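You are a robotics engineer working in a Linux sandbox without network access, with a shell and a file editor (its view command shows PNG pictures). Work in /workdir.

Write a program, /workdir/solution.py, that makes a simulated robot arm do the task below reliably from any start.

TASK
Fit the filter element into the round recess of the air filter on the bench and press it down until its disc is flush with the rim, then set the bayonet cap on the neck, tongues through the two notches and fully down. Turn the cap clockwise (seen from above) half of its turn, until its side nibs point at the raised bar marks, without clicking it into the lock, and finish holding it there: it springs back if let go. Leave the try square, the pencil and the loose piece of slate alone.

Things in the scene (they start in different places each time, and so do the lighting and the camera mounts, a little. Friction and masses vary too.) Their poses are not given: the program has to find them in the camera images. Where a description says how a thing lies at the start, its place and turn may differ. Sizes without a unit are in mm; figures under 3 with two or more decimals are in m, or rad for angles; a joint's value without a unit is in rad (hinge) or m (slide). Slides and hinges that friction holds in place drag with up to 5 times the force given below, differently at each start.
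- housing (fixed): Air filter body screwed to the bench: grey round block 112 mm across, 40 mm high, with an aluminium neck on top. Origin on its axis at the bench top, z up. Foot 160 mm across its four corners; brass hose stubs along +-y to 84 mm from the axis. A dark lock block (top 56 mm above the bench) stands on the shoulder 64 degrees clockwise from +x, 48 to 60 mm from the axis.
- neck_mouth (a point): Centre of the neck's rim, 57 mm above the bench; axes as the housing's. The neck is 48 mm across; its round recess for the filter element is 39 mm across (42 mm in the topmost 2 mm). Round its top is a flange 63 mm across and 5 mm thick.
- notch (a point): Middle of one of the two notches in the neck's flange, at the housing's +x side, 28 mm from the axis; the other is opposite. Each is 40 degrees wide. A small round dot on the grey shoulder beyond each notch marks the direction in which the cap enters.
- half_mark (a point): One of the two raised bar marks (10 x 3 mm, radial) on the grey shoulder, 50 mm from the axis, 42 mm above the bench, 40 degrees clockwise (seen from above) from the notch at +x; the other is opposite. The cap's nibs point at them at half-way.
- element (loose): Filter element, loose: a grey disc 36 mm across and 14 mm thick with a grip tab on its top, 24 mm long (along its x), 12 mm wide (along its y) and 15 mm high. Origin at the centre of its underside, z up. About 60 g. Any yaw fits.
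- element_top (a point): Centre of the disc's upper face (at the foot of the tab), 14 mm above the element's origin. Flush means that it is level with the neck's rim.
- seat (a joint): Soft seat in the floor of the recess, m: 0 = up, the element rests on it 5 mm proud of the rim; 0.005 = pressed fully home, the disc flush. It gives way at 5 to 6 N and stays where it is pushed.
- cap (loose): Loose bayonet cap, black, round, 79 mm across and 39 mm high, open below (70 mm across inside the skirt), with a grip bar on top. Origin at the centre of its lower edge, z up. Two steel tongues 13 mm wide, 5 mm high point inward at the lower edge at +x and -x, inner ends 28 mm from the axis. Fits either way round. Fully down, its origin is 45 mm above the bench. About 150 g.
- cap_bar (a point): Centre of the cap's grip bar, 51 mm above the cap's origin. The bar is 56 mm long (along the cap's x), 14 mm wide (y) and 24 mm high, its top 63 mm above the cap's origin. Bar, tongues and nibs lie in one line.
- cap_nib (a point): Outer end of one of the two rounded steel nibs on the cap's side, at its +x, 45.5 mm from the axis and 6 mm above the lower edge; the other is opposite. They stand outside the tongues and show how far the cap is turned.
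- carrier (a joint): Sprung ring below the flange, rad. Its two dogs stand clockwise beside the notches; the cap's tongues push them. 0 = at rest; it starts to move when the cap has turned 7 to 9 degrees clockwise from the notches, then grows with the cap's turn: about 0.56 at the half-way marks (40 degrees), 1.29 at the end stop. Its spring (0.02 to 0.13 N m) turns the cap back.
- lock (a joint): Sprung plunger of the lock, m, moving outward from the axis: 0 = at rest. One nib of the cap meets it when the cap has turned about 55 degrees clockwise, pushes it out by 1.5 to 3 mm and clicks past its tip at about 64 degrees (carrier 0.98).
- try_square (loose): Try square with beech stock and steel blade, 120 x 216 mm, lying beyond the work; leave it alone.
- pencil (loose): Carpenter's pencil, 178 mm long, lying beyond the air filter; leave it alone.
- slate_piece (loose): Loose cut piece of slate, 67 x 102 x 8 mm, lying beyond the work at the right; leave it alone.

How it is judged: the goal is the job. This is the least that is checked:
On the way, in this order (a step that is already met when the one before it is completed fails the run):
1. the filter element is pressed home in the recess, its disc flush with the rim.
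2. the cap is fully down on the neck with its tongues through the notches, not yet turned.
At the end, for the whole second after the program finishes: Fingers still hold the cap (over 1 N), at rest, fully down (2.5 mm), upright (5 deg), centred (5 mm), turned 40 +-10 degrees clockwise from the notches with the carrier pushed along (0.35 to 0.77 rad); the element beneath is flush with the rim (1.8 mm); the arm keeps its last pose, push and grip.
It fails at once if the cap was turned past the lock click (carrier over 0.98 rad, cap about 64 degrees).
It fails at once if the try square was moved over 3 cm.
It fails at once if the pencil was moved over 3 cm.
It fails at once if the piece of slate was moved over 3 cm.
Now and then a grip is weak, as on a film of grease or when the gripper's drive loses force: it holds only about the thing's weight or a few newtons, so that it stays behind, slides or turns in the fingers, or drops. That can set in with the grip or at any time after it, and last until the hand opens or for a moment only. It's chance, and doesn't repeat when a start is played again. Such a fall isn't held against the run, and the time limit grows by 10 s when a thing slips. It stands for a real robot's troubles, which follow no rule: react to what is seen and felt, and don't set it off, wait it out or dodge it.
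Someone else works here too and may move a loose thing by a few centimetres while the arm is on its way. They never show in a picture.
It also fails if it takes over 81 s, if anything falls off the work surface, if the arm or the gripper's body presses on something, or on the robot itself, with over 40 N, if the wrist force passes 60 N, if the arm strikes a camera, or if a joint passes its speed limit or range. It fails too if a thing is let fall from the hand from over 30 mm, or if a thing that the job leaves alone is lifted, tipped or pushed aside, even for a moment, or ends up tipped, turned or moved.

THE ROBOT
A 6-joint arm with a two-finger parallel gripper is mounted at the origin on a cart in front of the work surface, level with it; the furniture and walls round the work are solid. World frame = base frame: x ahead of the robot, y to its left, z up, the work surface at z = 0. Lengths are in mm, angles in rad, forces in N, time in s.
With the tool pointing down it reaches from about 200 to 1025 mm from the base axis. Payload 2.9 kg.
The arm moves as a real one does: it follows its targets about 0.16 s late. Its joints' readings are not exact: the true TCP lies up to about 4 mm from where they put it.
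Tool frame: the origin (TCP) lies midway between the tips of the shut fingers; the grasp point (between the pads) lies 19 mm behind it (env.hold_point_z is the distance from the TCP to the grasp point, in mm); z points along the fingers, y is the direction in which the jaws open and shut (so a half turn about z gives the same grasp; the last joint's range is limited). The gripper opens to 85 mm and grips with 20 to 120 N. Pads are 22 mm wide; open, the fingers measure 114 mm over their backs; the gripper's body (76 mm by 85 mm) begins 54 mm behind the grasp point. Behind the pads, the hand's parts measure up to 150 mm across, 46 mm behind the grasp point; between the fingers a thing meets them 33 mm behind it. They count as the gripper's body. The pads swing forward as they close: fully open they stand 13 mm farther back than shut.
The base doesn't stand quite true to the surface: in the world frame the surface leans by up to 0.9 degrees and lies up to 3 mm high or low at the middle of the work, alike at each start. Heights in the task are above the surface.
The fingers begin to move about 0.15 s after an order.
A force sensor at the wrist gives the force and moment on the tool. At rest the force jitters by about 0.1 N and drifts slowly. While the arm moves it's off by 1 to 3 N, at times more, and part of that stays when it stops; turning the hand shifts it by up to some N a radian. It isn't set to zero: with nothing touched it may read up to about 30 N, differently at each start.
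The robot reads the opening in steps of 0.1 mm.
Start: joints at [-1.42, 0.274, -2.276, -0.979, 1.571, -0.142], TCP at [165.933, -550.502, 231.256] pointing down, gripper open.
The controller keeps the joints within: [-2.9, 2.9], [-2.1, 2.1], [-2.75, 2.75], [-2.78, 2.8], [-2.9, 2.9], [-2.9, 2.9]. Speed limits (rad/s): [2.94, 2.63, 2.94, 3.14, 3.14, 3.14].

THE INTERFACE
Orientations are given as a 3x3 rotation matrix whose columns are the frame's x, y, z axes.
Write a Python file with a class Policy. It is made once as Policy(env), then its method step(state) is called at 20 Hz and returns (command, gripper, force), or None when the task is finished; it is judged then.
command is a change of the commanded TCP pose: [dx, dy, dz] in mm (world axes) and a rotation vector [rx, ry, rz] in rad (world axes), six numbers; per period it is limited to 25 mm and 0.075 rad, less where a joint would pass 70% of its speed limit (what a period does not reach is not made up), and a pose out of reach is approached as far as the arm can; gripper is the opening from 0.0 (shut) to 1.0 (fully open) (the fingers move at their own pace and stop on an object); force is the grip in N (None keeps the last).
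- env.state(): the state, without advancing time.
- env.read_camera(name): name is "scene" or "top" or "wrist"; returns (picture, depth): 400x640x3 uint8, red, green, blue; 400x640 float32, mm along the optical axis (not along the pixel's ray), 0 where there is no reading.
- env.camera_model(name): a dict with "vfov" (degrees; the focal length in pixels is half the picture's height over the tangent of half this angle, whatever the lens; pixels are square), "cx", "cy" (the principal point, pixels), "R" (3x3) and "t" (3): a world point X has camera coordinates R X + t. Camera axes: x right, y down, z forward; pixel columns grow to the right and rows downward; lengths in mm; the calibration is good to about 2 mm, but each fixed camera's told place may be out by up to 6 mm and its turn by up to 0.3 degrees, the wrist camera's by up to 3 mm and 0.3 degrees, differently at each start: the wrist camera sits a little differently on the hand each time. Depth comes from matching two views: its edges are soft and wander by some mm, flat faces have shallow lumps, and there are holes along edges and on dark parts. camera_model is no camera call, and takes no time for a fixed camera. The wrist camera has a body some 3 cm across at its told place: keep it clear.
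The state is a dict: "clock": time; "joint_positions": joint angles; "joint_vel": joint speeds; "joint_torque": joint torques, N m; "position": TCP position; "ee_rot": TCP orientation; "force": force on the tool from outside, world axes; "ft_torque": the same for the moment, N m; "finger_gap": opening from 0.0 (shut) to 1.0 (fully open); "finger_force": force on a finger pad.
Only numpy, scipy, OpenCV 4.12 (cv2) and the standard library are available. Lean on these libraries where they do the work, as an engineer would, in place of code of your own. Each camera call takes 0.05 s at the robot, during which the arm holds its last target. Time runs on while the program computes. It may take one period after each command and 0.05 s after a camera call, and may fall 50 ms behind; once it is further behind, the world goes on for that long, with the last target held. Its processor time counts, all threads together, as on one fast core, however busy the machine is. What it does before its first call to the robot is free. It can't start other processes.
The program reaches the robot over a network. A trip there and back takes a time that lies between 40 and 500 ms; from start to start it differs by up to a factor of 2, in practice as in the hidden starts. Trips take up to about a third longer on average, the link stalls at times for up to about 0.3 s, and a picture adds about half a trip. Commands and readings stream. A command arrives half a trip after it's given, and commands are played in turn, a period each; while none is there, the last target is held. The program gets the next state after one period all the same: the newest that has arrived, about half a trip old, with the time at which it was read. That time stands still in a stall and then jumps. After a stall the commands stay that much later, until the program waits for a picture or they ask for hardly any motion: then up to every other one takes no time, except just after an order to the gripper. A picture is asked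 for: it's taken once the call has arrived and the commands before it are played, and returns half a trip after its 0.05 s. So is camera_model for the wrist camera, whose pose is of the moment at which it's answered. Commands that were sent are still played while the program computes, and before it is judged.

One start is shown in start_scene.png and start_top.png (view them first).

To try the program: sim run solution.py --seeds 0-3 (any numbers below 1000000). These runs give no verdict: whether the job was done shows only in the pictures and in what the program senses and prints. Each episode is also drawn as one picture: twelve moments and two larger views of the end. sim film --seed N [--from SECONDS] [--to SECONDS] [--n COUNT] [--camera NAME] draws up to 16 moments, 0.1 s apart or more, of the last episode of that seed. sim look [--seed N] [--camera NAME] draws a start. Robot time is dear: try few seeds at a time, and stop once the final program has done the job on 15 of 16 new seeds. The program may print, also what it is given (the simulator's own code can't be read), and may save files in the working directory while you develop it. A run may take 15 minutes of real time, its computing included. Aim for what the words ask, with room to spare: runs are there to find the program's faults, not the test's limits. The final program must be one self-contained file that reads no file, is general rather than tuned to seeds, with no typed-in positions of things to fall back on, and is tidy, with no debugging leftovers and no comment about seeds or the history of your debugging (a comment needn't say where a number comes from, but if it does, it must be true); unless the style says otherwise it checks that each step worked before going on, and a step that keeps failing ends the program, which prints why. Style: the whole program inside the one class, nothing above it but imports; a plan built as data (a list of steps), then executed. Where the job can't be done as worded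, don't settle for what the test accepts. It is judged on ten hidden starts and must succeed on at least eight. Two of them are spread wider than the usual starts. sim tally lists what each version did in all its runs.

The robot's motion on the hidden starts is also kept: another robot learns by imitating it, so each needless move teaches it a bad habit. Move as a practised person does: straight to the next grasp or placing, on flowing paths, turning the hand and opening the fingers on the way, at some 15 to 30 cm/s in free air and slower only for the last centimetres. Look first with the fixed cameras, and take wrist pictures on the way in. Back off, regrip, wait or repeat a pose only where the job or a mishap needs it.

View /workdir/start_scene.png

View /workdir/start_top.png

```bash
cd /workdir; ls -la; sim --help; sim run --help; sim look --help; sim film --help; nproc; python3 -c "import numpy, scipy, cv2; print(numpy.__version__, scipy.__version__, cv2.__version__)"; python3 -c "import matplotlib"
```

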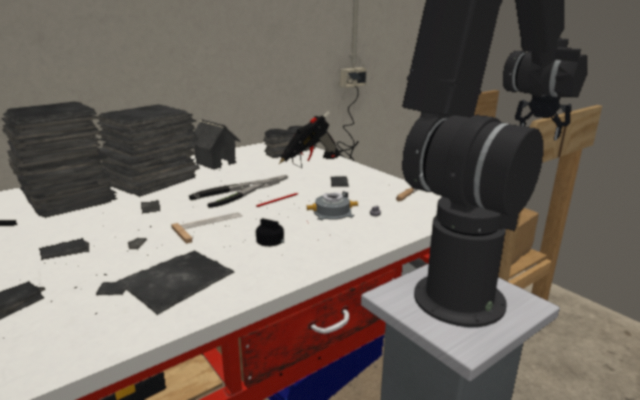

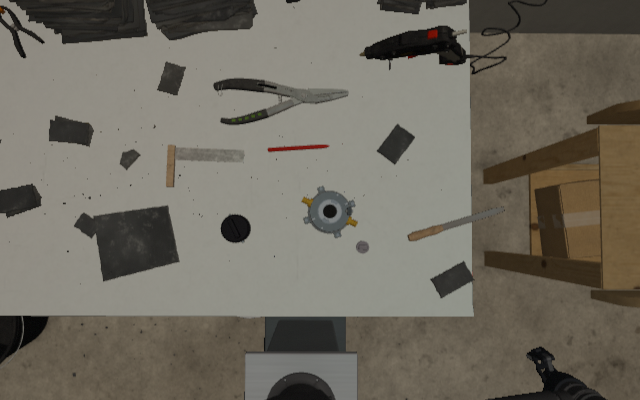

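```text
total 556
drwxr-xr-x  3 agent agent   4096 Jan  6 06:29 .
drwxr-xr-x 23 root  root    4096 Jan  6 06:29 ..
drwxr-xr-x  2 agent agent   4096 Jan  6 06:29 pics
-rw-r--r--  1 agent agent 289625 Jan  1  1970 start_scene.png
-rw-r--r--  1 agent agent 263170 Jan  1  1970 start_top.png
usage: sim [-h] {run,look,film,tally} ...

positional arguments:
  {run,look,film,tally}

options:
  -h, --help            show this help message and exit
usage: sim run [-h] [--seeds SEEDS] [--film] program

positional arguments:
  program

options:
  -h, --help     show this help message and exit
  --seeds SEEDS
  --film
usage: sim look [-h] [--seed SEED] [--camera CAMERA]

options:
  -h, --help       show this help message and exit
  --seed SEED
  --camera CAMERA
usage: sim film [-h] [--seed SEED] [--from START] [--to STOP] [--n N]
                [--camera CAMERA]

options:
  -h, --help       show this help message and exit
  --seed SEED
  --from START
  --to STOP
  --n N
  --camera CAMERA
4
2.3.5 1.16.1 4.12.0
Traceback (most recent call last):
  File "<string>", line 1, in <module>
    import matplotlib
ModuleNotFoundError: No module named 'matplotlib'
```

```bash
cd /workdir; mkdir -p d; cat > probe.py <<'E'
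import numpy as np, pickle, time, os
class Policy:
    def __init__(s, env):
        s.env=env; s.n=0
        d={'state':env.state(),'hp':env.hold_point_z}
        for c in ['top','scene','wrist']:
            t0=env.state()['clock']
            d[c]=env.read_camera(c)+(env.camera_model(c),)
            print(c,t0,env.state()['clock'],d[c][2])
        print(d['state'],d['hp'], [a for a in dir(env) if not a.startswith('_')])
        k=len(os.listdir('/workdir/d'))
        pickle.dump(d,open(f'/workdir/d/p{k}.pkl','wb'))
    def step(s,st):
        return None
E
sim run probe.py --seeds 0-5; ls d pics; sim look --seed 1 --camera top
```

```text
seed 0: ran (1.72 s)
  peaks (forces smoothed over 0.04 s; joint_speed as a share of its limit): {'wrist_N': 0.03, 'joint_speed': 0.0}
  printed:
    top 0.0 0.1 {'vfov': 44.71936325299926, 'cx': 318.4103152022663, 'cy': 207.9560141281799, 'R': array([[ 0.00268916, -0.99989544, -0.01420818],
           [-0.99839373, -0.00188049, -0.05662524],
           [ 0.0565926 ,  0.01433763, -0.9982944 ]]), 't': array([ -13.86821143,  578.27859019, 1345.78590516])}
    scene 0.1 0.225 {'vfov': 46.923399745551365, 'cx': 316.13604038525034, 'cy': 197.07671498608804, 'R': array([[-0.61859786, -0.78477266, -0.03832176],
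           [-0.29001243,  0.27338823, -0.91714321],
           [ 0.73022563, -0.55622904, -0.3967112 ]]), 't': array([ 300.62544772,  221.4400037 , 1020.75839933])}
    wrist 0.225 0.4 {'vfov': 54.43724532133877, 'cx': 321.9998098991342, 'cy': 201.03818293075008, 'R': array([[-9.57187370e-01, -2.89467800e-01,  8.55070008e-04],
           [-2.73369987e-01,  9.04919993e-01,  3.26172741e-01],
           [-9.51902757e-02,  3.11974678e-01, -9.45309797e-01]]), 't': array([5.31328514e-01, 5.01833365e+02, 5.67445821e+02])}
    {'clock': 0.0, 'joint_positions': array([-1.42029974,  0.2742855 , -2.27619076, -0.97846605,  1.57079982,
           -0.14231436]), 'joint_vel': array([ 0.00116222, -0.00061879, -0.00229238, -0.00025591, -0.00154008,
           -0.00015292]), 'joint_torque': array([-3.33386564e-01, -4.89984768e+01,  2.05289846e+01, -6.37602896e+00,
            5.32044940e-04,  2.67893253e-03]), 'position': array([ 165.87831623, -550.14365337,  230.7946394 ]), 'ee_rot': array([[ 2.88644561e-01, -9.57436309e-01, -1.78541796e-04],
           [-9.57435572e-01, -2.88644563e-01,  1.20068956e-03],
           [-1.20111890e-03, -1.75630244e-04, -9.99999263e-01]]), 'force': array([  4.24285744,   7.96541525, -13.32999089]), 'ft_torque': array([ 0.27204631, -0.01433491,  0.07868988]), 'finger_force': 0.0, 'finger_gap': 1.000304449648712} 18.700000000000003 ['MotionError', 'camera_model', 'hold_point_z', 'read_camera', 'state']
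seed 1: ran (1.74 s)
  peaks (forces smoothed over 0.04 s; joint_speed as a share of its limit): {'wrist_N': 0.03, 'joint_speed': 0.0}
  printed:
    top 0.0 0.1083 {'vfov': 44.71936325299926, 'cx': 318.4103152022663, 'cy': 207.9560141281799, 'R': array([[-0.01931193, -0.99976572, -0.00977542],
           [-0.99930066,  0.01961422, -0.0318351 ],
           [ 0.03201938,  0.00915379, -0.99944533]]), 't': array([ -19.60242473,  545.14712373, 1354.9761292 ])}
    scene 0.1083 0.2333 {'vfov': 46.923399745551365, 'cx': 316.13604038525034, 'cy': 197.07671498608804, 'R': array([[-0.59445297, -0.8039302 , -0.01794171],
           [-0.30917428,  0.2490969 , -0.91780281],
           [ 0.74231862, -0.54004349, -0.39663093]]), 't': array([ 338.60301812,  233.55763074, 1013.74243189])}
    wrist 0.2333 0.4167 {'vfov': 54.43724532133877, 'cx': 321.9998098991342, 'cy': 201.03818293075008, 'R': array([[-9.57187340e-01, -2.89467901e-01,  8.54957871e-04],
           [-2.73370144e-01,  9.04920038e-01,  3.26172484e-01],
           [-9.51901328e-02,  3.11974452e-01, -9.45309886e-01]]), 't': array([5.32826522e-01, 5.01832925e+02, 5.67448595e+02])}
    {'clock': 0.0, 'joint_positions': array([-1.42029297,  0.2742917 , -2.2762002 , -0.97847279,  1.57080173,
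           -0.14229646]), 'joint_vel': array([-0.00032366,  0.00042865, -0.00197547,  0.00054893,  0.00259465,
            0.00172192]), 'joint_torque': array([-3.31902712e-01, -4.90074497e+01,  2.05323713e+01, -6.37501277e+00,
            8.09342289e-03,  6.31396334e-03]), 'position': array([ 165.88186157, -550.13846057,  230.78853263]), 'ee_rot': array([[ 2.88633898e-01, -9.57439523e-01, -1.77994677e-04],
           [-9.57438776e-01, -2.88633898e-01,  1.20977959e-03],
           [-1.20966609e-03, -1.78764394e-04, -9.99999252e-01]]), 'force': array([ 1.13386769, -7.72867157, -3.44096109]), 'ft_torque': array([ 0.02457044, -0.00174774,  0.02174076]), 'finger_force': 0.0, 'finger_gap': 1.000304449648712} 18.700000000000003 ['MotionError', 'camera_model', 'hold_point_z', 'read_camera', 'state']
seed 2: ran (1.67 s)
  peaks (forces smoothed over 0.04 s; joint_speed as a share of its limit): {'wrist_N': 0.03, 'joint_speed': 0.0}
  printed:
    top 0.0 0.0917 {'vfov': 44.71936325299926, 'cx': 318.4103152022663, 'cy': 207.9560141281799, 'R': array([[-0.02942759, -0.9993632 , -0.02017962],
           [-0.99809365,  0.03047393, -0.05366934],
           [ 0.05425012,  0.01856179, -0.99835484]]), 't': array([  -8.0443923 ,  563.03258638, 1372.33727344])}
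    scene 0.0917 0.2083 {'vfov': 46.923399745551365, 'cx': 316.13604038525034, 'cy': 197.07671498608804, 'R': array([[-0.60047266, -0.79956527, -0.01131219],
           [-0.31433303,  0.24902424, -0.9160686 ],
           [ 0.73527364, -0.54651835, -0.40086202]]), 't': array([ 300.80848583,  233.34451083, 1025.24776371])}
    wrist 0.2083 0.3583 {'vfov': 54.43724532133877, 'cx': 321.9998098991342, 'cy': 201.03818293075008, 'R': array([[-9.57187363e-01, -2.89467825e-01,  8.55018499e-04],
           [-2.73370027e-01,  9.04919981e-01,  3.26172740e-01],
           [-9.51902370e-02,  3.11974688e-01, -9.45309797e-01]]), 't': array([5.38083571e-01, 5.01828757e+02, 5.67449198e+02])}
    {'clock': 0.0, 'joint_positions': array([-1.42028386,  0.27429194, -2.27619585, -0.97846668,  1.57079437,
           -0.14229103]), 'joint_vel': array([-0.00059161, -0.0009129 ,  0.00122578,  0.00141362,  0.00155351,
           -0.00173287]), 'joint_torque': array([-3.33361982e-01, -4.90134813e+01,  2.05287172e+01, -6.37616537e+00,
            1.15293551e-03, -4.98711626e-03]), 'position': array([ 165.88535752, -550.13809572,  230.78886905]), 'ee_rot': array([[ 2.88637421e-01, -9.57438460e-01, -1.85584201e-04],
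           [-9.57437710e-01, -2.88637430e-01,  1.21063594e-03],
           [-1.21267596e-03, -1.71749524e-04, -9.99999250e-01]]), 'force': array([ -0.3189204 ,  -2.83410369, -11.47536735]), 'ft_torque': array([ 0.05493349, -0.17483596,  0.04256543]), 'finger_force': 0.0, 'finger_gap': 1.000304449648712} 18.700000000000003 ['MotionError', 'camera_model', 'hold_point_z', 'read_camera', 'state']
seed 3: ran (1.68 s)
  peaks (forces smoothed over 0.04 s; joint_speed as a share of its limit): {'wrist_N': 0.03, 'joint_speed': 0.0}
  printed:
    top 0.0 0.1 {'vfov': 44.71936325299926, 'cx': 318.4103152022663, 'cy': 207.9560141281799, 'R': array([[-0.01252004, -0.99974685, -0.01869459],
           [-0.9991251 ,  0.01325398, -0.03966563],
           [ 0.03990337,  0.01818162, -0.99903811]]), 't': array([ -18.63211176,  558.09539219, 1374.57932876])}
    scene 0.1 0.2083 {'vfov': 46.923399745551365, 'cx': 316.13604038525034, 'cy': 197.07671498608804, 'R': array([[-0.58748355, -0.8091782 ,  0.00968118],
           [-0.32375673,  0.22405762, -0.91922781],
           [ 0.74164996, -0.54316556, -0.39360705]]), 't': array([ 316.21601727,  253.74138924, 1022.35805729])}
    wrist 0.2083 0.3667 {'vfov': 54.43724532133877, 'cx': 321.9998098991342, 'cy': 201.03818293075008, 'R': array([[-9.57187328e-01, -2.89467939e-01,  8.55004831e-04],
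           [-2.73370138e-01,  9.04919945e-01,  3.26172747e-01],
           [-9.51902639e-02,  3.11974688e-01, -9.45309795e-01]]), 't': array([5.33522609e-01, 5.01831994e+02, 5.67447520e+02])}
    {'clock': 0.0, 'joint_positions': array([-1.42029042,  0.27429072, -2.27620261, -0.97846745,  1.57081084,
           -0.14230002]), 'joint_vel': array([-9.45468266e-04,  1.12345093e-03,  9.45353479e-05,  1.84133686e-03,
           -1.72933765e-04, -1.22827693e-03]), 'joint_torque': array([-3.39089046e-01, -4.90236151e+01,  2.05271756e+01, -6.36848860e+00,
            4.38190498e-03, -1.03940332e-03]), 'position': array([ 165.88494552, -550.13535263,  230.78674014]), 'ee_rot': array([[ 2.88639749e-01, -9.57437761e-01, -1.70004090e-04],
           [-9.57437005e-01, -2.88639738e-01,  1.21782671e-03],
           [-1.21506321e-03, -1.88744989e-04, -9.99999244e-01]]), 'force': array([3.80076685, 0.08149133, 0.54396436]), 'ft_torque': array([-0.00841713, -0.04805848,  0.03529348]), 'finger_force': 0.0, 'finger_gap': 1.000304449648712} 18.700000000000003 ['MotionError', 'camera_model', 'hold_point_z', 'read_camera', 'state']
seed 4: ran (1.68 s)
  peaks (forces smoothed over 0.04 s; joint_speed as a share of its limit): {'wrist_N': 0.03, 'joint_speed': 0.0}
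  printed:
    top 0.0 0.1 {'vfov': 44.71936325299926, 'cx': 318.4103152022663, 'cy': 207.9560141281799, 'R': array([[-0.03242315, -0.99942211, -0.01020686],
           [-0.99767565,  0.0329755 , -0.05963153],
           [ 0.05993364,  0.00824969, -0.99816827]]), 't': array([ -13.14892131,  584.7199588 , 1335.61510823])}
    scene 0.1 0.2 {'vfov': 46.923399745551365, 'cx': 316.13604038525034, 'cy': 197.07671498608804, 'R': array([[-0.60379515, -0.79712685, -0.00449569],
           [-0.32280106,  0.24965918, -0.91294566],
           [ 0.72885588, -0.54978095, -0.40805639]]), 't': array([ 320.74324128,  240.43366301, 1036.72286063])}
    wrist 0.2 0.3667 {'vfov': 54.43724532133877, 'cx': 321.9998098991342, 'cy': 201.03818293075008, 'R': array([[-9.57187363e-01, -2.89467825e-01,  8.55018499e-04],
           [-2.73370027e-01,  9.04919981e-01,  3.26172740e-01],
           [-9.51902370e-02,  3.11974688e-01, -9.45309797e-01]]), 't': array([5.31518609e-01, 5.01833909e+02, 5.67449274e+02])}
    {'clock': 0.0, 'joint_positions': array([-1.42029137,  0.27429199, -2.27619776, -0.97846202,  1.57080315,
           -0.14230049]), 'joint_vel': array([-0.0001471 ,  0.00055868, -0.00075178, -0.00032075, -0.00074019,
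            0.0003582 ]), 'joint_torque': array([-3.34555314e-01, -4.90187905e+01,  2.05271450e+01, -6.37345184e+00,
           -4.96652521e-03, -3.80257678e-03]), 'position': array([ 165.88287997, -550.136988  ,  230.78686898]), 'ee_rot': array([[ 2.88639281e-01, -9.57437901e-01, -1.77891200e-04],
           [-9.57437143e-01, -2.88639278e-01,  1.21850116e-03],
           [-1.21798558e-03, -1.81387654e-04, -9.99999242e-01]]), 'force': array([-9.56900152, -0.88836552, -2.84387701]), 'ft_torque': array([-0.04610673,  0.26463482,  0.08260633]), 'finger_force': 0.0, 'finger_gap': 1.000304449648712} 18.700000000000003 ['MotionError', 'camera_model', 'hold_point_z', 'read_camera', 'state']
seed 5: ran (1.75 s)
  peaks (forces smoothed over 0.04 s; joint_speed as a share of its limit): {'wrist_N': 0.03, 'joint_speed': 0.0}
  printed:
    top 0.0 0.1 {'vfov': 44.71936325299926, 'cx': 318.4103152022663, 'cy': 207.9560141281799, 'R': array([[-0.02030533, -0.99970711, -0.01316802],
           [-0.99758619,  0.02113351, -0.06614499],
           [ 0.0664039 ,  0.01179314, -0.99772313]]), 't': array([ -16.25822477,  568.6177673 , 1365.00095786])}
    scene 0.1 0.2333 {'vfov': 46.923399745551365, 'cx': 316.13604038525034, 'cy': 197.07671498608804, 'R': array([[-0.59669618, -0.80213922, -0.02294223],
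           [-0.28829228,  0.24096081, -0.92672836],
           [ 0.74889334, -0.5463612 , -0.37503094]]), 't': array([ 340.3572896 ,  249.74115214, 1021.87424764])}
    wrist 0.2333 0.425 {'vfov': 54.43724532133877, 'cx': 321.9998098991342, 'cy': 201.03818293075008, 'R': array([[-9.57187357e-01, -2.89467842e-01,  8.55028680e-04],
           [-2.73370030e-01,  9.04919945e-01,  3.26172837e-01],
           [-9.51902799e-02,  3.11974777e-01, -9.45309764e-01]]), 't': array([5.37305718e-01, 5.01828931e+02, 5.67447506e+02])}
    {'clock': 0.0, 'joint_positions': array([-1.42028991,  0.27428481, -2.27619952, -0.97847777,  1.57080443,
           -0.14230899]), 'joint_vel': array([ 0.00067161,  0.00231756, -0.00118816, -0.00127943,  0.00091377,
           -0.0001867 ]), 'joint_torque': array([-3.33878478e-01, -4.90313316e+01,  2.05202913e+01, -6.37029800e+00,
           -6.80305524e-03,  3.12754733e-03]), 'position': array([ 165.88446581, -550.13995846,  230.79395447]), 'ee_rot': array([[ 2.88648826e-01, -9.57435024e-01, -1.73447994e-04],
           [-9.57434292e-01, -2.88648822e-01,  1.19776633e-03],
           [-1.19684900e-03, -1.79668788e-04, -9.99999268e-01]]), 'force': array([ 1.74397629, -9.34026017, -1.85478884]), 'ft_torque': array([-0.63939037, -0.06208084, -0.29534783]), 'finger_force': 0.0, 'finger_gap': 1.000304449648712} 18.700000000000003 ['MotionError', 'camera_model', 'hold_point_z', 'read_camera', 'state']
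6 run
d:
p0.pkl
p1.pkl
p2.pkl
p3.pkl
p4.pkl
p5.pkl

pics:
picture: /workdir/pics/look_1.png
```

```bash
cd /workdir; cat > v1.py <<'E'
import pickle, numpy as np, cv2
rows=[];rows2=[]
for k in range(6):
    d=pickle.load(open(f'd/p{k}.pkl','rb'))
    im,dp,m=d['top']
    c=im[130:320,150:470]; z=dp[130:320,150:470]
    f=200/np.tan(np.radians(m['vfov']/2))
    v,u=np.mgrid[:400,:640]
    P=(np.dstack([(u-m['cx'])/f*dp,(v-m['cy'])/f*dp,dp])-m['t'])@m['R']
    h=P[130:320,150:470,2]
    hh=cv2.applyColorMap(np.clip((h+10)*3,0,255).astype(np.uint8),cv2.COLORMAP_TURBO); hh[z==0]=0
    rows.append(np.hstack([cv2.resize(c[...,::-1],None,fx=2.5,fy=2.5,interpolation=cv2.INTER_CUBIC),cv2.resize(hh,None,fx=2.5,fy=2.5,interpolation=cv2.INTER_NEAREST)]))
cv2.imwrite('pics/a.png',np.vstack(rows[:3]));cv2.imwrite('pics/b.png',np.vstack(rows[3:]))
im,dp,m=d['wrist']; s=d['state']
print(s['ee_rot'].T@m['R'].T, s['ee_rot'].T@(-m['R'].T@m['t']-s['position']))
cv2.imwrite('pics/c.png',im[...,::-1])
E
python3 v1.py
```

View /workdir/pics/a.png

View /workdir/pics/b.png

View /workdir/pics/c.png

```text
[[ 8.64334232e-04 -9.45706603e-01 -3.25020422e-01]
 [ 9.99999088e-01  4.80210672e-04  1.26205928e-03]
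 [-1.03745952e-03 -3.25021217e-01  9.45706155e-01]] [  84.6989781    -1.41538367 -142.04650643]
```

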